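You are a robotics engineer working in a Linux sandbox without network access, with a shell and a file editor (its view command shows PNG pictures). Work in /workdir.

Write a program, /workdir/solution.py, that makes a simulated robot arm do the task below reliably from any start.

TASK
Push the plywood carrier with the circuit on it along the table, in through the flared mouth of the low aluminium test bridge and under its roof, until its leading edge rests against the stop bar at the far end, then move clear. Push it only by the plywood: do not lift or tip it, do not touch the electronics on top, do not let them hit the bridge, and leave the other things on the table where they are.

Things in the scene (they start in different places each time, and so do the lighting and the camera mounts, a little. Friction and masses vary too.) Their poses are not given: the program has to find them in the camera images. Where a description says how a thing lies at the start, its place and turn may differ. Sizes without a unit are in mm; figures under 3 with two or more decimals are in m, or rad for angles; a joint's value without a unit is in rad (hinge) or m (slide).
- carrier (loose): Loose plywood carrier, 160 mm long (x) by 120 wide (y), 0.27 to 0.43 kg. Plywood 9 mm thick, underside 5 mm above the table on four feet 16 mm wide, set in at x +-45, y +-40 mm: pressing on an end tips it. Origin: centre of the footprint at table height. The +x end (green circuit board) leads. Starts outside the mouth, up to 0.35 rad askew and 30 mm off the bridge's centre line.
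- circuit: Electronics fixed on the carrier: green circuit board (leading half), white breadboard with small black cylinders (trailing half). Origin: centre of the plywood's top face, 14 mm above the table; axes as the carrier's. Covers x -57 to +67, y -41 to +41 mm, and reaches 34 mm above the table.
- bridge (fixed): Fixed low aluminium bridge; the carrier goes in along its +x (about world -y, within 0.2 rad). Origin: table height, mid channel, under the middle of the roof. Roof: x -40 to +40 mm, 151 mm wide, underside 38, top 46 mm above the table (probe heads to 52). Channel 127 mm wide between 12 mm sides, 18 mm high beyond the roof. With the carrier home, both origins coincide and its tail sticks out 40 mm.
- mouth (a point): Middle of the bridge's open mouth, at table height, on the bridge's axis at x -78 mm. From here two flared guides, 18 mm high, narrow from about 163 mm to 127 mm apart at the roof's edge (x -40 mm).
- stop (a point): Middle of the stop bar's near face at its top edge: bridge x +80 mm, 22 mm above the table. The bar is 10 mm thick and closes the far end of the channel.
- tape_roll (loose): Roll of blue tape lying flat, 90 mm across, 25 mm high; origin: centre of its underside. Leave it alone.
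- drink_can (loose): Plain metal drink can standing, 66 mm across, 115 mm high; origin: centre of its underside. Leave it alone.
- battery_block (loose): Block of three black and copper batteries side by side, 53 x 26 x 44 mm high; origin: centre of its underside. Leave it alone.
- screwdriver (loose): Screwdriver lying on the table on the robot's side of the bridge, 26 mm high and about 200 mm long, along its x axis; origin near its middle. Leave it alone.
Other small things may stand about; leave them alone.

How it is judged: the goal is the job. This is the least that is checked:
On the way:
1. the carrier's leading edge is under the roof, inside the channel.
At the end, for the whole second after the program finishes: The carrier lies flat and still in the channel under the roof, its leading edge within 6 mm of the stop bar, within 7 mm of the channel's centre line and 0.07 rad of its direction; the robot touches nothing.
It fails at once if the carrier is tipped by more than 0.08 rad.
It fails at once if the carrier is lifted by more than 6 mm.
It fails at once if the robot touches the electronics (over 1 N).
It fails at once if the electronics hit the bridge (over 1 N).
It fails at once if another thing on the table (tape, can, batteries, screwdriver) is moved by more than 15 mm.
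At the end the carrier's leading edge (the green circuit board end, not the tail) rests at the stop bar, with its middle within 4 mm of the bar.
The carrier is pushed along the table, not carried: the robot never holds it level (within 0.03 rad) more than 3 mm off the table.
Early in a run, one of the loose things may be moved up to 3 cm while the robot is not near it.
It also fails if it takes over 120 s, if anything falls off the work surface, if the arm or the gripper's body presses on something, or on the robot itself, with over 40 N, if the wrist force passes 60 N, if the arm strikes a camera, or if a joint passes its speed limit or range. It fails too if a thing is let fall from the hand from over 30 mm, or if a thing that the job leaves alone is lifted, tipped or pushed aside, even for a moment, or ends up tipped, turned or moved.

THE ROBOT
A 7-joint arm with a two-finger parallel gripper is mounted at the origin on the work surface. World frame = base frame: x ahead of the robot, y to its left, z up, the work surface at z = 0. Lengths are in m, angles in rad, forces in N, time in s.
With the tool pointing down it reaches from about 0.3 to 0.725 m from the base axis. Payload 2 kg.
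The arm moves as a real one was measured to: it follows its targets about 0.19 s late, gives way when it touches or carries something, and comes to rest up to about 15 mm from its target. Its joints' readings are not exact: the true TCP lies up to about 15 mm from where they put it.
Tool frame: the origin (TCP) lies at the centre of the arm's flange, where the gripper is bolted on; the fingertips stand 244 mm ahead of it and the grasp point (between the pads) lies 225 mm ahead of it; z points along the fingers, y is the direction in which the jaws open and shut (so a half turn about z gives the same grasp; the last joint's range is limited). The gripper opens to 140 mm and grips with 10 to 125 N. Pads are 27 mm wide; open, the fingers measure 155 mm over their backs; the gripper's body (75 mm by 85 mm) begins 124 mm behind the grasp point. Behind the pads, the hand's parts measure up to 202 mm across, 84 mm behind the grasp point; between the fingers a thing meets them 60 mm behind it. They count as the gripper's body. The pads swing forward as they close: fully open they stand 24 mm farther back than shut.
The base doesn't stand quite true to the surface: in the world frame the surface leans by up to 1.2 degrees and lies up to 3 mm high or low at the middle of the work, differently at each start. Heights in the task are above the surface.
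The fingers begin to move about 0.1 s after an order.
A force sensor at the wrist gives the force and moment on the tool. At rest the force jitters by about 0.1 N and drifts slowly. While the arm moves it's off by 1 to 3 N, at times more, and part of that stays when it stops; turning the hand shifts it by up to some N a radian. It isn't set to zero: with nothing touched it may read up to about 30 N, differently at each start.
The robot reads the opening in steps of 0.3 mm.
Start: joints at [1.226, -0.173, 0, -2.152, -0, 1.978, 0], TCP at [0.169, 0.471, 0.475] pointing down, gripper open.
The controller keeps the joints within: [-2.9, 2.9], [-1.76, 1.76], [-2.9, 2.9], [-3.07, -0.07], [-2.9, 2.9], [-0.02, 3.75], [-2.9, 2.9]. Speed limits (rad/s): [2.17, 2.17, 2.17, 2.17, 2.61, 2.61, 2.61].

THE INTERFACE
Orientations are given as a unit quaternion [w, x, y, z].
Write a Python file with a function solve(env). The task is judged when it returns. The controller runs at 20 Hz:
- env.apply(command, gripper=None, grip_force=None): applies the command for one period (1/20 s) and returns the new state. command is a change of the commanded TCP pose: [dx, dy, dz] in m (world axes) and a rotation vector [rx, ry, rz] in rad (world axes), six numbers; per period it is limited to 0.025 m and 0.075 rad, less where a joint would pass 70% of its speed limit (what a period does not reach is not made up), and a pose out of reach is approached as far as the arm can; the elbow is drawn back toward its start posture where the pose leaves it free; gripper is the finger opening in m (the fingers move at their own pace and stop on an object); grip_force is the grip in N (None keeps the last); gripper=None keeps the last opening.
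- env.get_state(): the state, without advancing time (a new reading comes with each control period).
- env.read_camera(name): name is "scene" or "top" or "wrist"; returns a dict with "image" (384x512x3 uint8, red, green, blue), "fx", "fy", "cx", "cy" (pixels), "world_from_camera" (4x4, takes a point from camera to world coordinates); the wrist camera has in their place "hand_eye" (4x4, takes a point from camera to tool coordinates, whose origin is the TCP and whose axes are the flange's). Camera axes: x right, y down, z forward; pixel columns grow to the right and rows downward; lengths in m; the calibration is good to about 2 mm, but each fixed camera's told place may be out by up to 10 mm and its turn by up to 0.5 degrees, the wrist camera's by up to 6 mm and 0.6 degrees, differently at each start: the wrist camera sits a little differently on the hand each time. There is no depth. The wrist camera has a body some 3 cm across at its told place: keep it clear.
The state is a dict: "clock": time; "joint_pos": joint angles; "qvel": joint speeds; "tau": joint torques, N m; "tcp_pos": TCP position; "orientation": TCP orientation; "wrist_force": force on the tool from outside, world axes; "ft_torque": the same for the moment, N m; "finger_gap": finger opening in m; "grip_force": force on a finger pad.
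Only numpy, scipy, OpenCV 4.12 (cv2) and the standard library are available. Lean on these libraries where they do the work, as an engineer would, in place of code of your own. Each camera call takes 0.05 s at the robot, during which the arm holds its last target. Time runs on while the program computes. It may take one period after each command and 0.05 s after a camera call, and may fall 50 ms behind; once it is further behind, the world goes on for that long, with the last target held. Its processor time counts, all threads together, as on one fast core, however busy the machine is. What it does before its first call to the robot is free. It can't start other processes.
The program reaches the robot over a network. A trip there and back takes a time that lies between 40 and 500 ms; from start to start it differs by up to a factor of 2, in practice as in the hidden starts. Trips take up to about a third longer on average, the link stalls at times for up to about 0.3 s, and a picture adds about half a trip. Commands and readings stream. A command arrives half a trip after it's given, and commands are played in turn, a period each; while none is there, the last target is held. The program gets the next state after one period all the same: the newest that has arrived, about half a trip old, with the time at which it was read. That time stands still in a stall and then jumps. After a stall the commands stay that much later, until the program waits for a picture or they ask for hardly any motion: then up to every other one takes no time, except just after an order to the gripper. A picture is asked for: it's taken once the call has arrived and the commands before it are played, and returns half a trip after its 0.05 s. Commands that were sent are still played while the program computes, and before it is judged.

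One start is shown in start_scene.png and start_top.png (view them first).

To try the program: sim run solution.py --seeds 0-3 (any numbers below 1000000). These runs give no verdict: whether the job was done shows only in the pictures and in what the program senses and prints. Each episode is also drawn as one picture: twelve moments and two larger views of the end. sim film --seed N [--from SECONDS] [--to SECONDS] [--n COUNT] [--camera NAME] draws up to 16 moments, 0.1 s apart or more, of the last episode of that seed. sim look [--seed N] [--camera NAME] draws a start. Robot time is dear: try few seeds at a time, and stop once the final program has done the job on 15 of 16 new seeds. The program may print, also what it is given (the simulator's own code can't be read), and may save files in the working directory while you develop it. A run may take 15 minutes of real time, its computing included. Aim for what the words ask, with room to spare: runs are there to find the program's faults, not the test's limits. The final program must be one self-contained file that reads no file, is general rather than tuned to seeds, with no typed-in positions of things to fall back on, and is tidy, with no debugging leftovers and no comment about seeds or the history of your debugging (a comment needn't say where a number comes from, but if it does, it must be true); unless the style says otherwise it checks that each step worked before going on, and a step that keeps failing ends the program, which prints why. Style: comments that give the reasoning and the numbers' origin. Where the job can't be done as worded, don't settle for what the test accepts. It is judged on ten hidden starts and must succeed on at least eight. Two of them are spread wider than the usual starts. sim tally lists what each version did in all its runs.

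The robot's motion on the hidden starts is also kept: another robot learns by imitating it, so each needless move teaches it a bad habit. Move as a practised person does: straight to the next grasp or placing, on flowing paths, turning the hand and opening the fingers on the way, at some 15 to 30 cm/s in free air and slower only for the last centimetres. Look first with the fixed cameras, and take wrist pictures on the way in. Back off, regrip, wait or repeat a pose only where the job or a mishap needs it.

View /workdir/start_scene.png

View /workdir/start_top.png

```bash
cd /workdir; ls -la; sim --help; which sim; python3 -V; nproc
```

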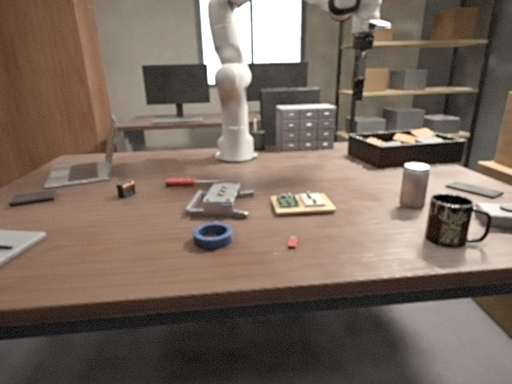

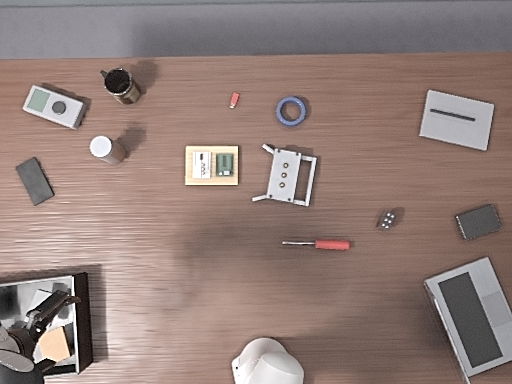

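```text
total 552
drwxr-xr-x  3 agent agent   4096 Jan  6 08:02 .
drwxr-xr-x 23 root  root    4096 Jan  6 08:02 ..
drwxr-xr-x  2 agent agent   4096 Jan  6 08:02 pics
-rw-r--r--  1 agent agent 278104 Jan  1  1970 start_scene.png
-rw-r--r--  1 agent agent 271363 Jan  1  1970 start_top.png
usage: sim [-h] {run,look,film,tally} ...

positional arguments:
  {run,look,film,tally}

options:
  -h, --help            show this help message and exit
/bin/sim
Python 3.13.15
4
```

```bash
cd /workdir; sim run -h; sim look -h; sim film -h; sim tally -h; ls pics; python3 -c "
import cv2
for n in ['scene','top']:
    im=cv2.imread(f'start_{n}.png')
    c = im[120:240,170:330] if n=='top' else im[150:270,180:340]
    cv2.imwrite(f'/tmp/z_{n}.png',cv2.resize(c,None,fx=7,fy=7,interpolation=cv2.INTER_CUBIC))
"; pip list 2>/dev/null
```

View /tmp/z_top.png

View /tmp/z_scene.png

```text
usage: sim run [-h] [--seeds SEEDS] [--film] program

positional arguments:
  program

options:
  -h, --help     show this help message and exit
  --seeds SEEDS
  --film
usage: sim look [-h] [--seed SEED] [--camera CAMERA]

options:
  -h, --help       show this help message and exit
  --seed SEED
  --camera CAMERA
usage: sim film [-h] [--seed SEED] [--from START] [--to STOP] [--n N]
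                [--camera CAMERA]

options:
  -h, --help       show this help message and exit
  --seed SEED
  --from START
  --to STOP
  --n N
  --camera CAMERA
usage: sim tally [-h] [program]

positional arguments:
  program

options:
  -h, --help  show this help message and exit
```

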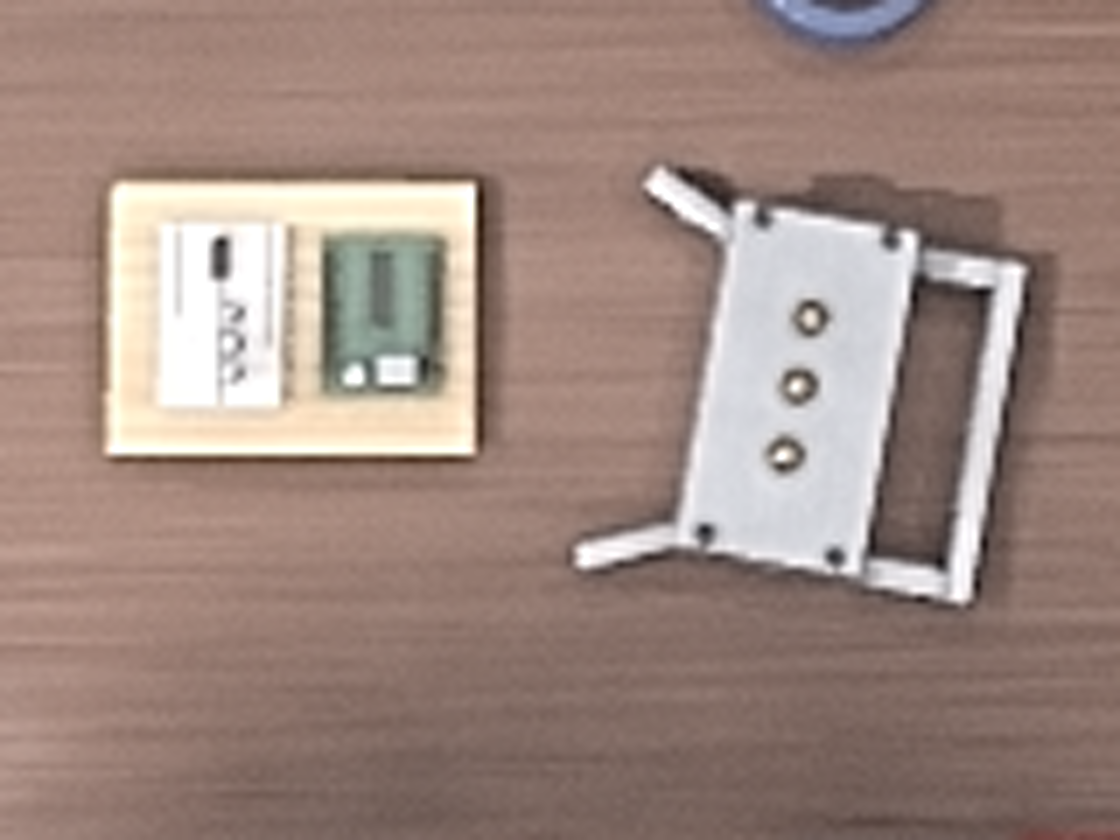

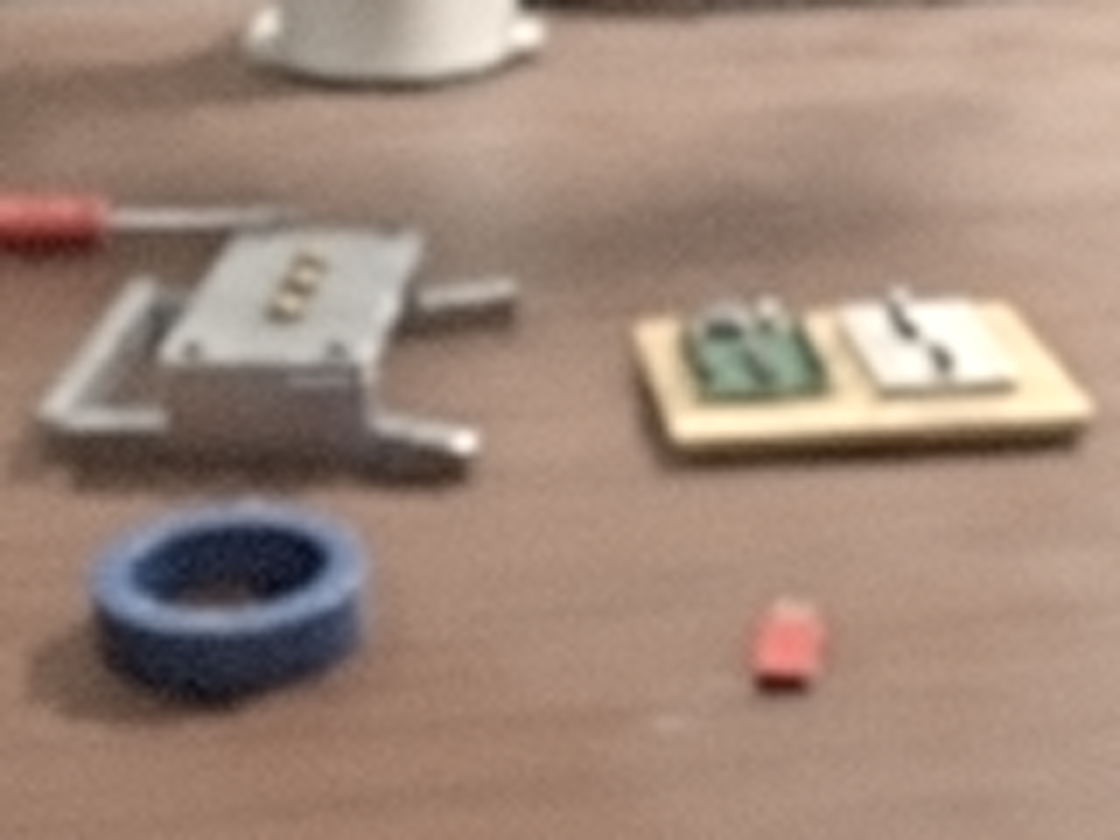

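```bash
cd /workdir; for s in 0 1 2 3 4 5 6 7 8 9 10 11; do sim look --seed $s --camera top; done; sim look --seed 0 --camera wrist; ls pics
```

```text
picture: /workdir/pics/look_1.png
picture: /workdir/pics/look_2.png
picture: /workdir/pics/look_3.png
picture: /workdir/pics/look_4.png
picture: /workdir/pics/look_5.png
picture: /workdir/pics/look_6.png
picture: /workdir/pics/look_7.png
picture: /workdir/pics/look_8.png
picture: /workdir/pics/look_9.png
picture: /workdir/pics/look_10.png
picture: /workdir/pics/look_11.png
picture: /workdir/pics/look_12.png
picture: /workdir/pics/look_13.png
look_1.png
look_10.png
look_11.png
look_12.png
look_13.png
look_2.png
look_3.png
look_4.png
look_5.png
look_6.png
look_7.png
look_8.png
look_9.png
```

```bash
cd /workdir; python3 -c "
import cv2,numpy as np
ims=[cv2.imread(f'pics/look_{i}.png') for i in range(1,13)]
print(ims[0].shape)
cv2.imwrite('/tmp/m.png',np.vstack([np.hstack(ims[i*3:i*3+3]) for i in range(4)]))
"
```

View /tmp/m.png

View /workdir/pics/look_13.png

```text
(384, 512, 3)
```

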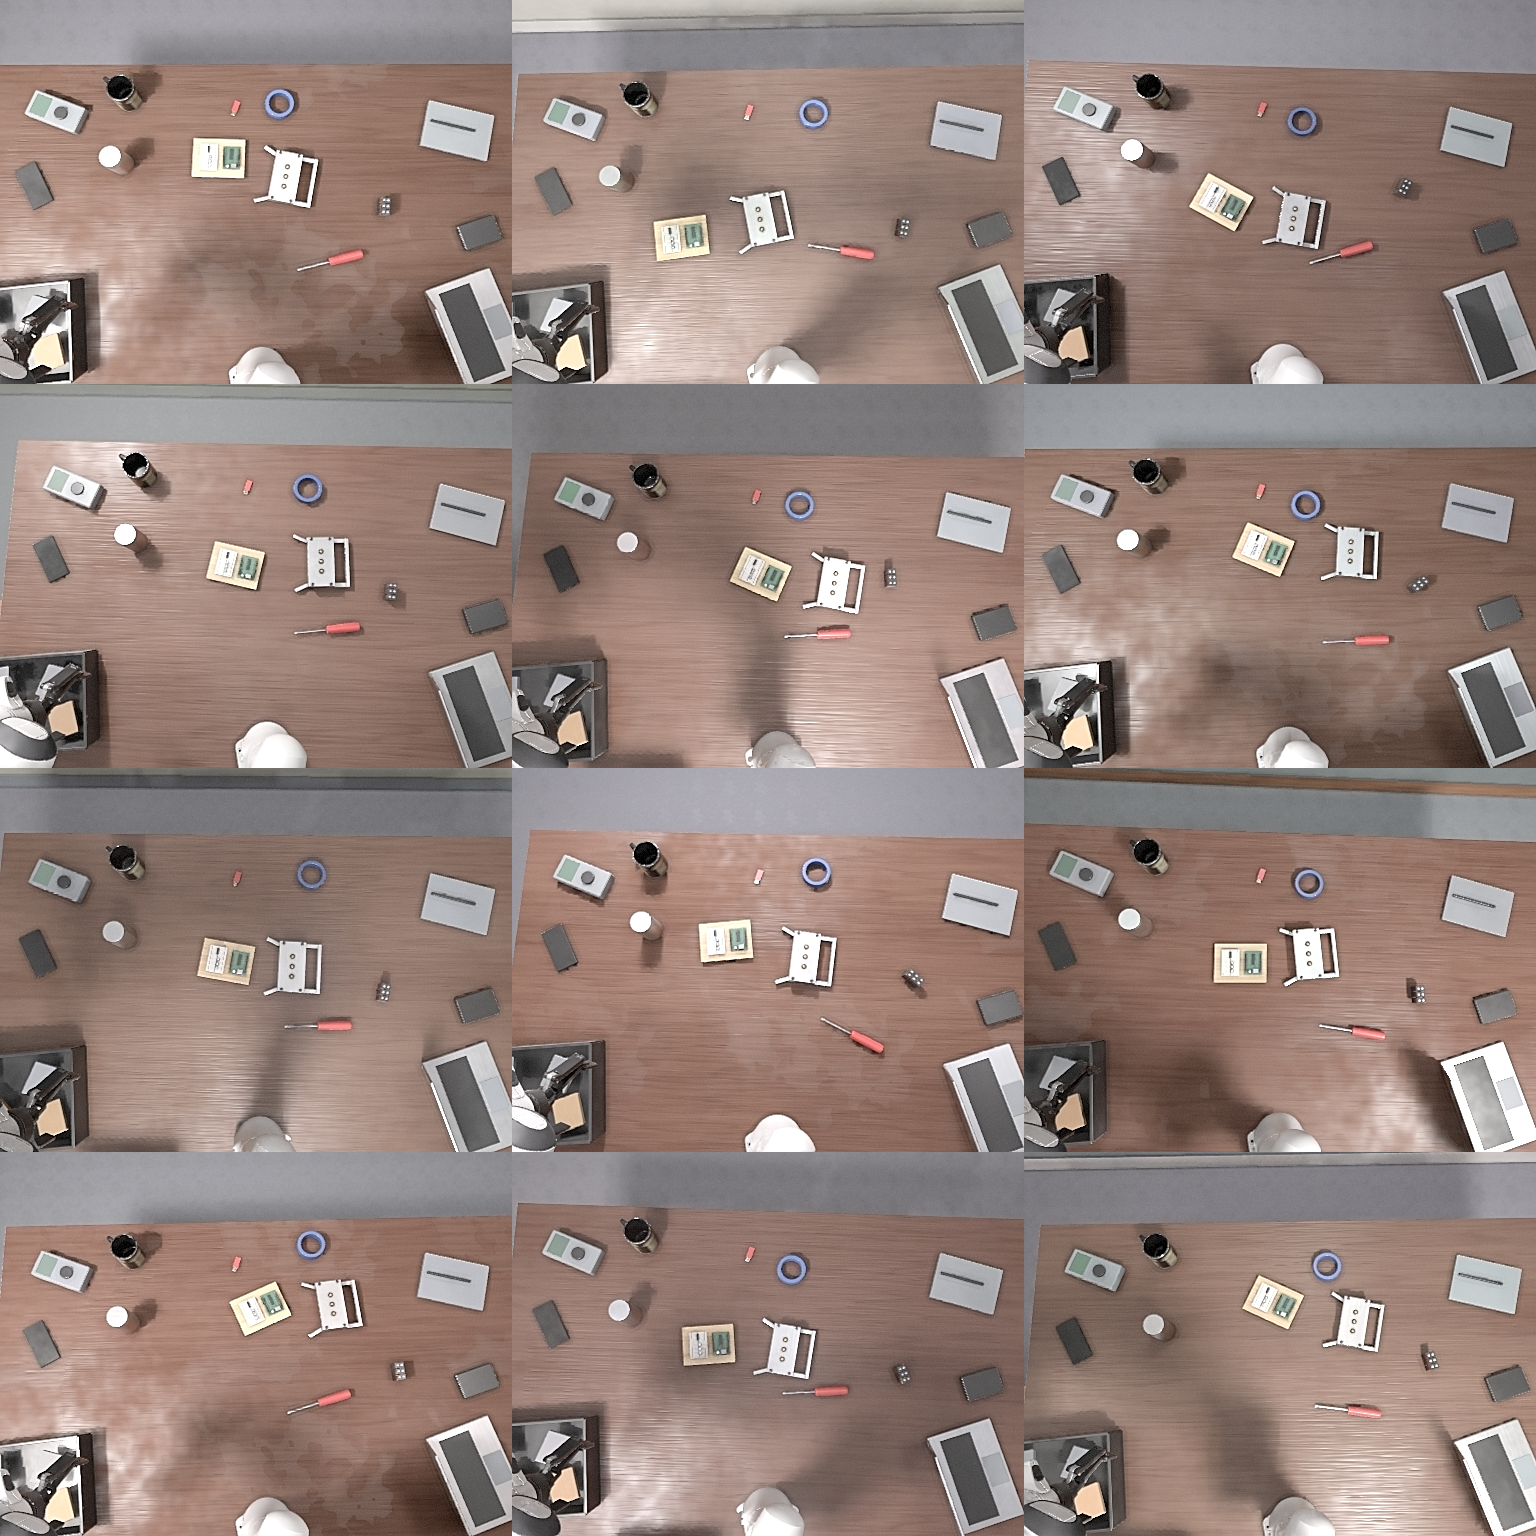

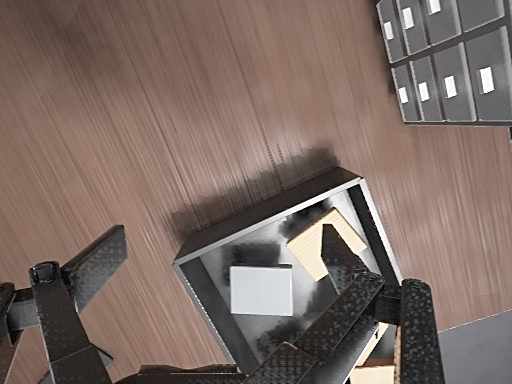

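```bash
mkdir -p /workdir/dev; cd /workdir; cat > dev/probe0.py <<'E'
import numpy as np, pickle, time
from scipy.spatial.transform import Rotation as R
def solve(env):
    np.set_printoptions(precision=4,suppress=True)
    out={}
    s=env.get_state(); print(s)
    for n in ['top','scene','wrist']:
        c=env.read_camera(n); out[n]=c
        print(n,{k:v for k,v in c.items() if k!='image'}, env.get_state()['clock'])
    out['s']=s
    pickle.dump(out,open('dev/p0.pkl','wb'))
E
sim run dev/probe0.py --seeds 0; ls dev pics
```

```text
seed 0: ran (2.2 s)
  peaks (forces smoothed over 0.04 s; joint_speed as a share of its limit): {'wrist_N': 0.05, 'joint_speed': 0.0}
  printed:
    {'clock': 0.0, 'joint_pos': array([ 1.226 , -0.1742, -0.0003, -2.151 , -0.    ,  1.9786,  0.    ]), 'qvel': array([-0.0023, -0.0012, -0.002 , -0.0006,  0.001 ,  0.0039,  0.0003]), 'tau': array([ -0.0906, -25.5007,  -0.2637,  23.6175,   0.6472,   2.4509,
            -0.0392]), 'tcp_pos': array([0.1692, 0.4706, 0.4759]), 'orientation': array([-0.0005,  0.818 ,  0.5752,  0.0007]), 'wrist_force': array([  7.2818,  13.9714, -23.4005]), 'ft_torque': array([ 0.3483, -0.4487, -0.1613]), 'grip_force': 0.0, 'finger_gap': 0.139988}
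    top {'fx': 382.451463725095, 'fy': 382.451463725095, 'cx': 259.2545389075583, 'cy': 186.32366965989135, 'world_from_camera': array([[-0.0102, -0.9895,  0.1443,  0.3794],
           [-0.9999,  0.0114,  0.008 , -0.004 ],
           [-0.0095, -0.1442, -0.9895,  1.1801],
           [ 0.    ,  0.    ,  0.    ,  1.    ]])} 0.2083
    scene {'fx': 335.03747002669064, 'fy': 335.03747002669064, 'cx': 250.8290836370086, 'cy': 189.20558090806892, 'world_from_camera': array([[ 0.0808,  0.3707, -0.9252,  1.427 ],
           [ 0.9965, -0.0116,  0.0824, -0.0603],
           [ 0.0198, -0.9287, -0.3704,  0.4072],
           [ 0.    ,  0.    ,  0.    ,  1.    ]])} 0.5333
    wrist {'fx': 296.81585627149445, 'fy': 296.81585627149445, 'cx': 253.88610364874228, 'cy': 191.49106068171898, 'hand_eye': array([[-0.0002,  0.9677,  0.252 , -0.0845],
           [-1.    , -0.0001, -0.0001, -0.0232],
           [-0.    , -0.252 ,  0.9677,  0.0189],
           [ 0.    ,  0.    ,  0.    ,  1.    ]])} 0.8167
1 run
dev:
p0.pkl
probe0.py

pics:
look_1.png
look_10.png
look_11.png
look_12.png
look_13.png
look_2.png
look_3.png
look_4.png
look_5.png
look_6.png
look_7.png
look_8.png
look_9.png
```

```bash
cd /workdir; cat > dev/probe1.py <<'E'
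import numpy as np, pickle, time
from scipy.spatial.transform import Rotation as R
def solve(env):
    np.set_printoptions(precision=4,suppress=True)
    log=[];pics=[]
    top=env.read_camera('top'); s=env.get_state(); pics.append(('top',top,s))
    T=top['world_from_camera']
    def bp(u,v,z):
        d=T[:3,:3]@[(u-top['cx'])/top['fx'],(v-top['cy'])/top['fy'],1]
        return T[:3,3]+d*(z-T[2,3])/d[2]
    c=bp(219,158,.014); print(c,bp(285,177,.046))
    def rot(s): q=s['orientation']; return R.from_quat([*q[1:],q[0]])
    st=dict(p=s['tcp_pos'].copy(),r=rot(s),s=s)
    def step(p,r,g=None):
        s=env.apply(np.r_[p-st['p'],(r*st['r'].inv()).as_rotvec()],gripper=g)
        st.update(p=p,r=r,s=s); log.append((p.copy(),r.as_quat(),s)); return s
    def move(p,r,T,g=None):
        p0,r0=st['p'],st['r']; n=int(T*20)
        for i in range(1,n+1):
            t=i/n; k=t*t*(3-2*t)
            step(p0+(p-p0)*k,R.from_rotvec((r*r0.inv()).as_rotvec()*k)*r0,g)
    def hold(n):
        for i in range(n): step(st['p'],st['r'])
    def pic(n):
        s0=env.get_state(); c=env.read_camera(n); pics.append((n,c,env.get_state())); print(n,len(log),s0['clock'],env.get_state()['clock'])
    down=R.from_euler('z',np.pi/2)*R.from_euler('x',np.pi)
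    pic('wrist')
    tip=c+[0,.11,0]
    tl=R.from_euler('x',-0.25)*down
    move(np.r_[tip[:2],.17]-tl.apply([0,0,.244]),tl,2.2,.09); pic('wrist'); hold(14); pic('wrist'); pic('top')
    move(np.r_[tip[:2],.244+.04],down,1.2); hold(14); pic('wrist'); pic('top')
    f0=st['s']['wrist_force'].copy()
    for i in range(100):
        s=step(st['p']+[0,0,-.001],down)
        if s['wrist_force'][2]-f0[2]>8: break
    hold(14); pic('wrist');pic('scene')
    move(st['p']+[0,0,.012],down,.5); hold(14); pic('wrist')
    move(st['p']+[0,-.06,0],down,1.5); hold(14); pic('wrist'); pic('top')
    move(st['p']+[0,.06,0],down,1); hold(14)
    pickle.dump((log,pics),open('dev/p1.pkl','wb'))
E
sim run dev/probe1.py --seeds 0; python3 -c "
import pickle,numpy as np,cv2
from scipy.spatial.transform import Rotation as R
np.set_printoptions(precision=1,suppress=True,linewidth=200)
log,pics=pickle.load(open('dev/p1.pkl','rb'))
f0=log[0][2]['wrist_force']
for i,(p,q,s) in enumerate(log):
    o=s['orientation']; e=(R.from_quat([*o[1:],o[0]])*R.from_quat(q).inv()).as_rotvec()
    if i%2==0: print(i,'%.2f'%s['clock'],p*1e3,(s['tcp_pos']-p)*1e3,e*1e3,s['wrist_force']-f0,'%.1f'%(s['finger_gap']*1e3))
ims=[c['image'][:,:,::-1] for n,c,s in pics]
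while len(ims)%3: ims.append(ims[0]*0)
cv2.imwrite('/tmp/m.png',np.vstack([np.hstack(ims[i:i+3]) for i in range(0,len(ims),3)]))
"
```

View /tmp/m.png

```text
seed 0: ran (18.62 s)
  peaks (forces smoothed over 0.04 s; joint_speed as a share of its limit): {'wrist_N': 13.62, 'joint_speed': 0.34}
  printed:
    [0.6401 0.1299 0.014 ] [ 0.5721 -0.0726  0.046 ]
    wrist 0 0.2083 0.5333
    wrist 44 2.7417 3.0333
    wrist 58 3.7333 4.0417
    top 58 4.0417 4.3083
    wrist 96 6.225 6.525
    top 96 6.525 6.825
    wrist 171 10.5667 10.875
    scene 171 10.875 11.15
    wrist 195 12.35 12.65
    wrist 239 14.8583 15.1583
    top 239 15.1583 15.4417
seed 0 drawn, picture: /workdir/pics/film_2_0.png
1 run
0 0.59 [169.9 470.3 475.8] [-0.7  0.3  0.1] [ 0.4 -0.1 -0.5] [0. 0. 0.] 140.0
2 0.69 [175.4 468.3 474.9] [-6.3  2.3  0.9] [ 3.3 -0.6 -4.6] [ 0.  -0.2  0.2] 140.0
4 0.78 [186.  464.5 473.4] [-16.9   6.1   2.5] [  8.9  -1.5 -12.3] [-0.  -0.   0.1] 140.0
6 0.89 [201.1 459.  471.1] [-31.6  11.4   4.7] [ 17.   -2.8 -24.1] [-0.2 -0.3 -0.2] 119.8
8 0.98 [220.2 452.1 468.3] [-48.6  17.6   7.5] [ 27.3  -4.  -40.2] [-0.7 -0.1 -0.6] 96.7
10 1.09 [242.7 444.  465. ] [-64.4  23.3  10.7] [ 39.4  -4.6 -53.7] [-1.1  0.4  0.2] 90.1
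12 1.18 [268.2 434.8 461.3] [-79.1  28.5  13.6] [ 52.   -4.5 -66.2] [-0.5 -0.   0.3] 90.1
14 1.28 [296.  424.7 457.1] [-90.1  32.   15.5] [ 62.6  -5.4 -76.8] [-2.   0.5  0.7] 90.1
16 1.38 [325.7 414.  452.8] [-98.9  33.9  16.1] [ 70.6  -7.  -85.8] [0.4 2.3 0.3] 90.1
18 1.49 [356.8 402.7 448.2] [-104.3   33.5   15.4] [ 76.   -8.4 -91.5] [0.2 1.  0.1] 90.1
20 1.58 [388.6 391.2 443.5] [-112.3   34.7   16. ] [ 83.6 -10.9 -98. ] [-0.6  1.3  0.5] 90.1
22 1.69 [420.7 379.6 438.8] [-114.3   33.7   16.3] [ 88.1 -13.4 -99.6] [-0.5 -0.6 -1. ] 90.1
24 1.77 [452.5 368.1 434.1] [-121.7   35.3   17.8] [  93.8  -15.6 -104.9] [-1.1  1.7 -0.9] 90.1
26 1.88 [483.5 356.9 429.5] [-120.    33.4   18.1] [  94.6  -17.3 -103.3] [ 0.4 -0.4 -0.7] 90.1
28 1.99 [513.2 346.2 425.1] [-116.3   30.9   18.1] [  93.8  -18.8 -100. ] [-0.   0.7  0.1] 90.1
30 2.09 [541.  336.1 421. ] [-113.2   29.    17.9] [ 92.5 -20.  -97. ] [-0.3  0.3 -0.4] 90.1
32 2.19 [566.5 326.9 417.3] [-108.1   26.6   17.4] [ 89.6 -20.9 -92.6] [-1.5  0.1 -0.6] 90.1
34 2.29 [589.  318.8 413.9] [-101.    23.7   16.5] [ 85.1 -21.1 -86.6] [0.7 0.8 0.4] 90.1
36 2.39 [608.1 311.9 411.1] [-91.8  20.4  15. ] [ 79.1 -20.8 -79. ] [-1.1 -1.2 -1.3] 90.1
38 2.49 [623.2 306.4 408.9] [-80.5  16.5  13.2] [ 71.8 -19.8 -70. ] [-1.9 -0.2 -1.4] 90.1
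40 2.59 [633.8 302.6 407.3] [-67.   12.   10.8] [ 63.  -18.2 -59.7] [-1.6 -0.5 -0.4] 90.1
42 2.69 [639.4 300.6 406.5] [-51.1   6.6   8. ] [ 52.6 -16.4 -48.2] [-1.1 -0.3 -1. ] 90.1
44 3.09 [640.1 300.3 406.4] [-4.3 -5.3 -1.9] [ 21.7 -11.3 -15.6] [ 0.1  0.7 -0.7] 90.1
46 3.19 [640.1 300.3 406.4] [-2.4 -4.  -2.5] [ 20.1 -11.2 -13.7] [-0.6 -0.7 -0.9] 90.1
48 3.28 [640.1 300.3 406.4] [-2.2 -2.6 -2.1] [ 19.7 -11.2 -12.1] [-0.8 -0.2 -0.6] 90.1
50 3.39 [640.1 300.3 406.4] [-2.4 -1.6 -1.3] [ 19.2 -11.6 -10. ] [-1.2 -0.3 -0.3] 90.1
52 3.49 [640.1 300.3 406.4] [-2.5 -1.1 -0.9] [ 18.6 -11.7  -8.1] [-1.3  0.2 -0.5] 90.1
54 3.59 [640.1 300.3 406.4] [-2.4 -1.  -0.8] [ 18.4 -11.5  -6.6] [-1.4  0.2 -0.7] 90.1
56 3.69 [640.1 300.3 406.4] [-2.2 -1.2 -1. ] [ 18.3 -11.1  -5.4] [-1.3 -0.2 -0.8] 90.1
58 4.37 [640.1 300.  405.8] [-1.5 -1.3 -0.8] [17.4 -9.4 -0.7] [-1.3  0.1 -0.8] 90.1
60 4.47 [640.1 297.7 401.2] [-1.5  1.   3.9] [ 7.9 -9.4 -0.6] [-1.4  0.  -1. ] 90.1
62 4.58 [640.1 293.5 392.7] [-1.5  5.2 12.3] [-9.3 -9.4 -0.7] [-1.3 -0.  -0.8] 90.1
64 4.67 [640.1 287.9 381.2] [-1.5 10.9 23.7] [-32.2  -9.   -0.7] [-1.4 -0.1 -0.9] 90.1
66 4.77 [640.1 281.2 367.7] [-1.3 17.1 36.6] [-58.4  -7.3  -1.3] [-1.7 -0.4 -0.4] 90.1
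68 4.88 [640.1 273.9 352.8] [-0.7 22.2 47.9] [-86.9  -1.4  -3.7] [-1.4 -0.6  0. ] 90.1
70 4.97 [640.1 266.4 337.6] [ 0.9 25.8 54.9] [-110.5   -3.6   -5.3] [-1.  -0.6  0. ] 90.1
72 5.07 [640.1 259.  322.7] [ 2.6 28.2 57.9] [-126.6   -7.3   -6.8] [-0.5 -0.9 -1.7] 90.1
74 5.17 [640.1 252.4 309.2] [ 4.  27.5 54.4] [-128.2   -7.9   -7.3] [-1.5 -2.4 -1.3] 90.1
76 5.28 [640.1 246.7 297.7] [ 4.7 25.3 49.4] [-123.2   -6.6   -7.4] [-0.9 -1.3 -0.9] 90.1
78 5.37 [640.1 242.5 289.3] [ 4.8 22.1 43.4] [-113.4   -5.    -7.5] [-1.3 -0.2 -0.1] 90.1
80 5.47 [640.1 240.3 284.6] [ 4.4 16.1 32.5] [-92.1  -2.9  -7.4] [-1.3 -0.3 -0.2] 90.1
82 5.58 [640.1 239.9 284. ] [ 3.8  9.6 20.6] [-68.2  -0.9  -7.4] [-1.6 -0.2  0.2] 90.1
84 5.67 [640.1 239.9 284. ] [ 3.2  4.6 11.3] [-49.7   0.9  -7.3] [ 0.  -0.3  0.3] 90.1
86 5.77 [640.1 239.9 284. ] [2.6 0.7 4.3] [-35.9   3.   -7.3] [-0.5 -0.8 -0.6] 90.1
88 5.88 [640.1 239.9 284. ] [ 2.1 -1.2  0.9] [-29.2   5.   -7.3] [-0.9 -0.6 -0.1] 90.1
90 5.97 [640.1 239.9 284. ] [ 2.  -1.1  0.5] [-26.5   5.3  -6.9] [-0.7 -0.4  0.5] 90.1
92 6.08 [640.1 239.9 284. ] [ 1.8 -0.2  0.5] [-24.4   5.2  -5.8] [-1.   0.5  0.1] 90.1
94 6.17 [640.1 239.9 284. ] [1.6 0.4 0.5] [-23.    5.5  -4.9] [-1.3  0.2  0. ] 90.1
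96 6.88 [640.1 239.9 283. ] [1.7 0.3 1.3] [-17.1   7.6  -5.6] [-1.   0.  -0.1] 90.1
98 6.98 [640.1 239.9 281. ] [1.6 0.3 3.3] [-17.1   7.6  -5.5] [-1.   0.2  0.1] 90.1
100 7.08 [640.1 239.9 279. ] [1.6 0.3 5.3] [-17.1   7.6  -5.5] [-0.9  0.2 -0.1] 90.1
102 7.18 [640.1 239.9 277. ] [1.6 0.4 7.3] [-16.6   7.5  -5.4] [-1.2  0.4  0.1] 90.1
104 7.28 [640.1 239.9 275. ] [1.6 0.4 9. ] [-15.5   7.3  -5.4] [-0.6  0.3  0. ] 90.1
106 7.38 [640.1 239.9 273. ] [ 1.3  0.3 10.2] [-14.2   7.3  -5.5] [-0.8 -0.1  0.2] 90.1
108 7.48 [640.1 239.9 271. ] [ 0.9  0.1 10.7] [-13.1   7.6  -5.6] [-0.6  0.2 -0.2] 90.1
110 7.58 [640.1 239.9 269. ] [ 0.8  0.  11. ] [-12.2   8.   -5.7] [-0.5  0.4 -0.3] 90.1
112 7.68 [640.1 239.9 267. ] [ 0.6 -0.1 10.7] [-11.3   8.4  -5.8] [-1.3  0.1  0.1] 90.1
114 7.77 [640.1 239.9 265. ] [ 0.6 -0.1 10.9] [-10.7   8.8  -5.9] [-0.9  0.4 -0.1] 90.1
116 7.88 [640.1 239.9 263. ] [ 0.6 -0.1 10.4] [-9.8  9.2 -5.9] [-0.7  0.2  0.6] 90.1
118 7.98 [640.1 239.9 261. ] [ 0.7 -0.1 10.5] [-9.1  9.5 -6. ] [-1.3 -0.3  0. ] 90.1
120 8.07 [640.1 239.9 259. ] [ 0.7 -0.1 10.7] [-8.4  9.7 -6.1] [-0.7  0.7  0. ] 90.1
122 8.18 [640.1 239.9 257. ] [ 0.7 -0.1 10.6] [-7.7 10.  -6.1] [-0.9  0.3  0.2] 90.1
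124 8.28 [640.1 239.9 255. ] [ 0.7 -0.1 10.6] [-7.  10.2 -6.2] [-0.9 -0.   0.1] 90.1
126 8.38 [640.1 239.9 253. ] [ 0.7 -0.1 10.8] [-6.5 10.4 -6.3] [-1.2 -0.6 -0. ] 90.1
128 8.48 [640.1 239.9 251. ] [ 0.7 -0.1 10.6] [-5.8 10.7 -6.3] [-1.1 -0.3  0.6] 90.1
130 8.58 [640.1 239.9 249. ] [ 0.7 -0.1 10.6] [-5.3 10.9 -6.4] [-0.9  0.2 -0.2] 90.1
132 8.68 [640.1 239.9 247. ] [ 0.7 -0.1 10.6] [-4.7 11.1 -6.5] [-1.1 -0.3 -0.3] 90.1
134 8.78 [640.1 239.9 245. ] [ 0.8 -0.1 10.8] [-4.3 11.3 -6.5] [ 0.1 -0.1 -0.1] 90.1
136 8.88 [640.1 239.9 243. ] [ 0.8 -0.1 10.6] [-3.8 11.5 -6.6] [-1.1  0.1 -0.2] 90.1
138 8.98 [640.1 239.9 241. ] [ 0.8 -0.1 10.6] [-3.3 11.7 -6.7] [-1.4 -0.5  0.7] 90.1
140 9.07 [640.1 239.9 239. ] [ 0.8 -0.1 10.8] [-2.9 11.8 -6.7] [-1.4 -0.6  0.3] 90.1
142 9.18 [640.1 239.9 237. ] [ 0.8 -0.1 10.8] [-2.5 12.  -6.8] [-1.1 -0.2  0.2] 90.1
144 9.28 [640.1 239.9 235. ] [ 0.8 -0.1 10.6] [-2.1 12.2 -6.9] [-0.9 -0.2  0.4] 90.1
146 9.37 [640.1 239.9 233. ] [ 0.9 -0.2 12.3] [-1.5 11.2 -7. ] [-1.6 -0.5  4. ] 90.1
148 9.45 [640.1 239.9 231. ] [ 0.9 -0.2 14.3] [-1.2 11.3 -7.1] [-2.2 -0.5  3.7] 90.1
150 9.58 [640.1 239.9 229. ] [ 1.  -0.4 16.3] [-0.7 11.5 -7.4] [-2.4 -0.7  4.8] 90.1
152 9.68 [640.1 239.9 227. ] [ 1.  -0.4 18.2] [-0.4 11.6 -7.5] [-2.7 -0.9  5.6] 90.1
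154 9.78 [640.1 239.9 225. ] [ 1.  -0.5 20.2] [-0.1 11.6 -7.6] [-3.2 -1.1  6.8] 90.1
156 9.88 [640.1 239.9 223. ] [ 1.  -0.6 22.1] [ 0.2 11.6 -7.8] [-3.6 -1.4  7.9] 90.1
158 9.97 [640.1 239.9 223. ] [ 1.  -0.6 22.1] [ 0.4 11.6 -7.9] [-4.2 -1.4  9.3] 90.1
160 10.07 [640.1 239.9 223. ] [ 1.  -0.7 22.1] [ 0.6 11.5 -7.8] [-4.8 -1.6 10.7] 90.1
162 10.18 [640.1 239.9 223. ] [ 1.  -0.7 22. ] [ 0.6 11.5 -7.6] [-5.  -1.8 11.8] 90.1
164 10.28 [640.1 239.9 223. ] [ 1.  -0.7 22. ] [ 0.6 11.4 -7.3] [-5.1 -2.  12.2] 90.1
166 10.38 [640.1 239.9 223. ] [ 1.  -0.7 22. ] [ 0.6 11.5 -7. ] [-5.1 -1.8 12.4] 90.1
168 10.48 [640.1 239.9 223. ] [ 1.  -0.7 22. ] [ 0.6 11.5 -6.8] [-5.  -1.8 12.5] 90.1
170 10.57 [640.1 239.9 223. ] [ 1.  -0.7 22. ] [ 0.6 11.5 -6.6] [-5.4 -2.  12.5] 90.1
172 11.25 [640.1 239.9 224.2] [ 1.  -0.8 20.7] [ 0.7 11.6 -6. ] [-5.4 -1.9 12.9] 90.1
174 11.35 [640.1 239.9 227.2] [ 1.  -0.8 17.7] [ 0.7 11.6 -6. ] [-5.4 -1.8 12.9] 90.1
176 11.46 [640.1 239.9 230.8] [ 1.  -0.8 14.2] [ 0.7 11.6 -5.9] [-5.2 -1.9 13.1] 90.1
178 11.55 [640.1 239.9 233.8] [ 1.  -0.8 11.2] [ 0.7 11.5 -5.9] [-5.2 -1.7 12.7] 90.1
180 11.66 [640.1 239.9 235. ] [ 1.  -0.8 10. ] [ 0.7 11.5 -5.7] [-5.  -1.9 11.1] 90.1
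182 11.74 [640.1 239.9 235. ] [ 1.  -0.8 10.1] [ 0.8 11.4 -5.7] [-4.8 -1.8  9.5] 90.1
184 11.86 [640.1 239.9 235. ] [ 1.  -0.8 10.2] [ 1.  11.4 -5.6] [-4.5 -1.4  8.5] 90.1
186 11.96 [640.1 239.9 235. ] [ 1.1 -0.8 10.2] [ 1.1 11.4 -5.5] [-4.4 -1.6  8.2] 90.1
188 12.06 [640.1 239.9 235. ] [ 1.1 -0.8 10.2] [ 1.1 11.4 -5.4] [-4.3 -1.5  8.2] 90.1
190 12.16 [640.1 239.9 235. ] [ 1.1 -0.9 10.2] [ 1.1 11.4 -5.3] [-4.6 -1.4  8.2] 90.1
192 12.26 [640.1 239.9 235. ] [ 1.1 -0.9 10.2] [ 1.1 11.4 -5.2] [-4.4 -1.6  8.2] 90.1
194 12.35 [640.1 239.9 235. ] [ 1.1 -0.9 10.2] [ 1.2 11.4 -5.1] [-4.4 -1.7  8.1] 90.1
196 12.76 [640.1 239.2 235. ] [ 1.1 -0.1 10.2] [ 1.2 11.5 -4.8] [-4.6 -1.7  8.4] 90.1
198 12.85 [640.1 237.  235. ] [ 1.1  2.  10.2] [ 1.2 11.5 -4.8] [-4.7 -1.6  8.2] 90.1
200 12.96 [640.1 233.7 235. ] [ 1.1  5.3 10.2] [ 1.2 11.5 -4.8] [-4.5 -1.6  8.3] 90.1
202 13.05 [640.1 229.4 235. ] [ 1.1  9.5 10.2] [ 1.4 11.5 -4.9] [-4.6 -1.2  8.2] 90.1
204 13.14 [640.1 224.4 235. ] [ 1.2 14.4 10.2] [ 1.9 11.7 -5.2] [-4.7 -0.5  8.2] 90.1
206 13.26 [640.1 218.8 235. ] [ 1.3 19.6 10.2] [ 3.1 12.2 -6. ] [-4.8  1.1  7.8] 90.1
208 13.36 [640.1 212.9 235. ] [ 1.4 24.9 10.2] [ 4.7 12.7 -6.9] [-4.6  2.8  7.4] 90.1
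210 13.46 [640.1 207.  235. ] [ 1.4 30.1 10.2] [ 7.  12.4 -5.2] [-5.2  4.8  7.5] 90.1
212 13.56 [640.1 201.1 235. ] [ 1.1 34.8 10.1] [ 9.9 10.9 -1.5] [-5.   5.9  6.6] 90.1
214 13.64 [640.1 195.5 235. ] [ 1.3 37.9  9.9] [11.6  7.8  0.3] [-4.2  5.2  5.7] 90.1
216 13.75 [640.1 190.5 235. ] [ 2.5 37.   9.6] [13.1  3.2  0.8] [-3.1  5.9  6.4] 90.1
218 13.86 [640.1 186.2 235. ] [ 4.  33.9  9.4] [14.2 -0.4  0.5] [-3.2  5.4  6. ] 90.1
220 13.96 [640.1 182.9 235. ] [ 4.8 31.2  9.3] [15.3 -1.8 -2.3] [-4.1  6.3  7.2] 90.1
222 14.06 [640.1 180.7 235. ] [ 5.1 28.5  9.2] [15.3 -1.9 -5.9] [-2.1  6.9  6.1] 90.1
224 14.14 [640.1 179.9 235. ] [ 5.3 25.6  9.2] [15.6 -2.8 -5.7] [-1.5  6.6  4.8] 90.1
226 14.26 [640.1 179.9 235. ] [ 5.6 21.   9. ] [15.8 -3.7 -5.3] [-1.8  6.1  5.4] 90.1
228 14.36 [640.1 179.9 235. ] [ 5.7 17.9  9. ] [15.9 -4.1 -5.2] [-1.5  5.4  5.2] 90.1
230 14.46 [640.1 179.9 235. ] [ 5.8 16.   9. ] [15.9 -4.4 -5.2] [-1.2  5.3  5. ] 90.1
232 14.54 [640.1 179.9 235. ] [ 5.8 15.4  8.9] [16.  -4.6 -5. ] [-1.3  5.5  5.4] 90.1
234 14.66 [640.1 179.9 235. ] [ 5.7 15.3  8.9] [16.  -4.9 -5. ] [-1.4  5.7  5.1] 90.1
236 14.76 [640.1 179.9 235. ] [ 5.7 15.3  8.9] [16. -5. -5.] [-1.2  5.7  5.2] 90.1
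238 14.86 [640.1 179.9 235. ] [ 5.7 15.3  8.9] [16. -5. -5.] [-1.4  5.7  5.3] 90.1
240 15.53 [640.1 181.6 235. ] [ 5.7 13.6  8.9] [16. -5. -5.] [-1.4  5.7  5.2] 90.1
242 15.64 [640.1 186.2 235. ] [5.7 9.1 8.9] [16. -5. -5.] [-1.3  5.6  5.3] 90.1
244 15.74 [640.1 192.9 235. ] [5.7 2.4 8.9] [16.1 -5.  -4.9] [-1.1  5.4  5.3] 90.1
246 15.84 [640.1 201.1 235. ] [ 5.6 -5.7  8.9] [16.2 -5.  -4.8] [-0.9  4.4  5. ] 90.1
248 15.94 [640.1 209.9 235. ] [  5.6 -14.4   8.9] [16.3 -4.9 -4.6] [-0.5  2.6  4.9] 90.1
250 16.02 [640.1 218.8 235. ] [  5.6 -23.2   8.9] [16.4 -4.9 -4.4] [0.  0.4 4.9] 90.1
252 16.13 [640.1 227.  235. ] [  5.4 -30.8   8.9] [15.  -5.3 -2.6] [ 0.5 -1.6  4.7] 90.1
254 16.24 [640.1 233.7 235. ] [  4.8 -35.7   8.9] [10.3 -6.6 -1. ] [ 0.5 -3.9  3.5] 90.1
256 16.32 [640.1 238.3 235. ] [  3.8 -37.    8.9] [ 7.6 -7.4 -0.6] [ 0.3 -4.   3.7] 90.1
258 16.40 [640.1 239.9 235. ] [  2.4 -33.8   9. ] [ 6.7 -8.  -0.2] [-1.4 -4.3  3.6] 90.1
260 16.53 [640.1 239.9 235. ] [  0.1 -22.8   9. ] [  6.2 -10.1   1.2] [-1.2 -2.6  4.1] 90.1
262 16.64 [640.1 239.9 235. ] [ -0.9 -15.3   9. ] [  5.6 -12.5   1.8] [-1.2 -2.8  4.2] 90.1
264 16.74 [640.1 239.9 235. ] [ -1.2 -12.1   9. ] [  5.  -14.    1.4] [-1.8 -3.7  4.5] 90.1
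266 16.83 [640.1 239.9 235. ] [ -1.2 -11.7   9. ] [  4.5 -14.3   0.5] [-2.4 -3.5  4.5] 90.1
268 16.94 [640.1 239.9 235. ] [ -1.2 -11.7   9. ] [  4.5 -14.3   0.5] [-2.5 -3.6  4.4] 90.1
270 17.03 [640.1 239.9 235. ] [ -1.2 -11.7   9. ] [  4.5 -14.3   0.4] [-2.3 -3.8  4.6] 90.1
272 17.14 [640.1 239.9 235. ] [ -1.2 -11.7   9. ] [  4.5 -14.3   0.4] [-2.2 -3.5  4.6] 90.1
```

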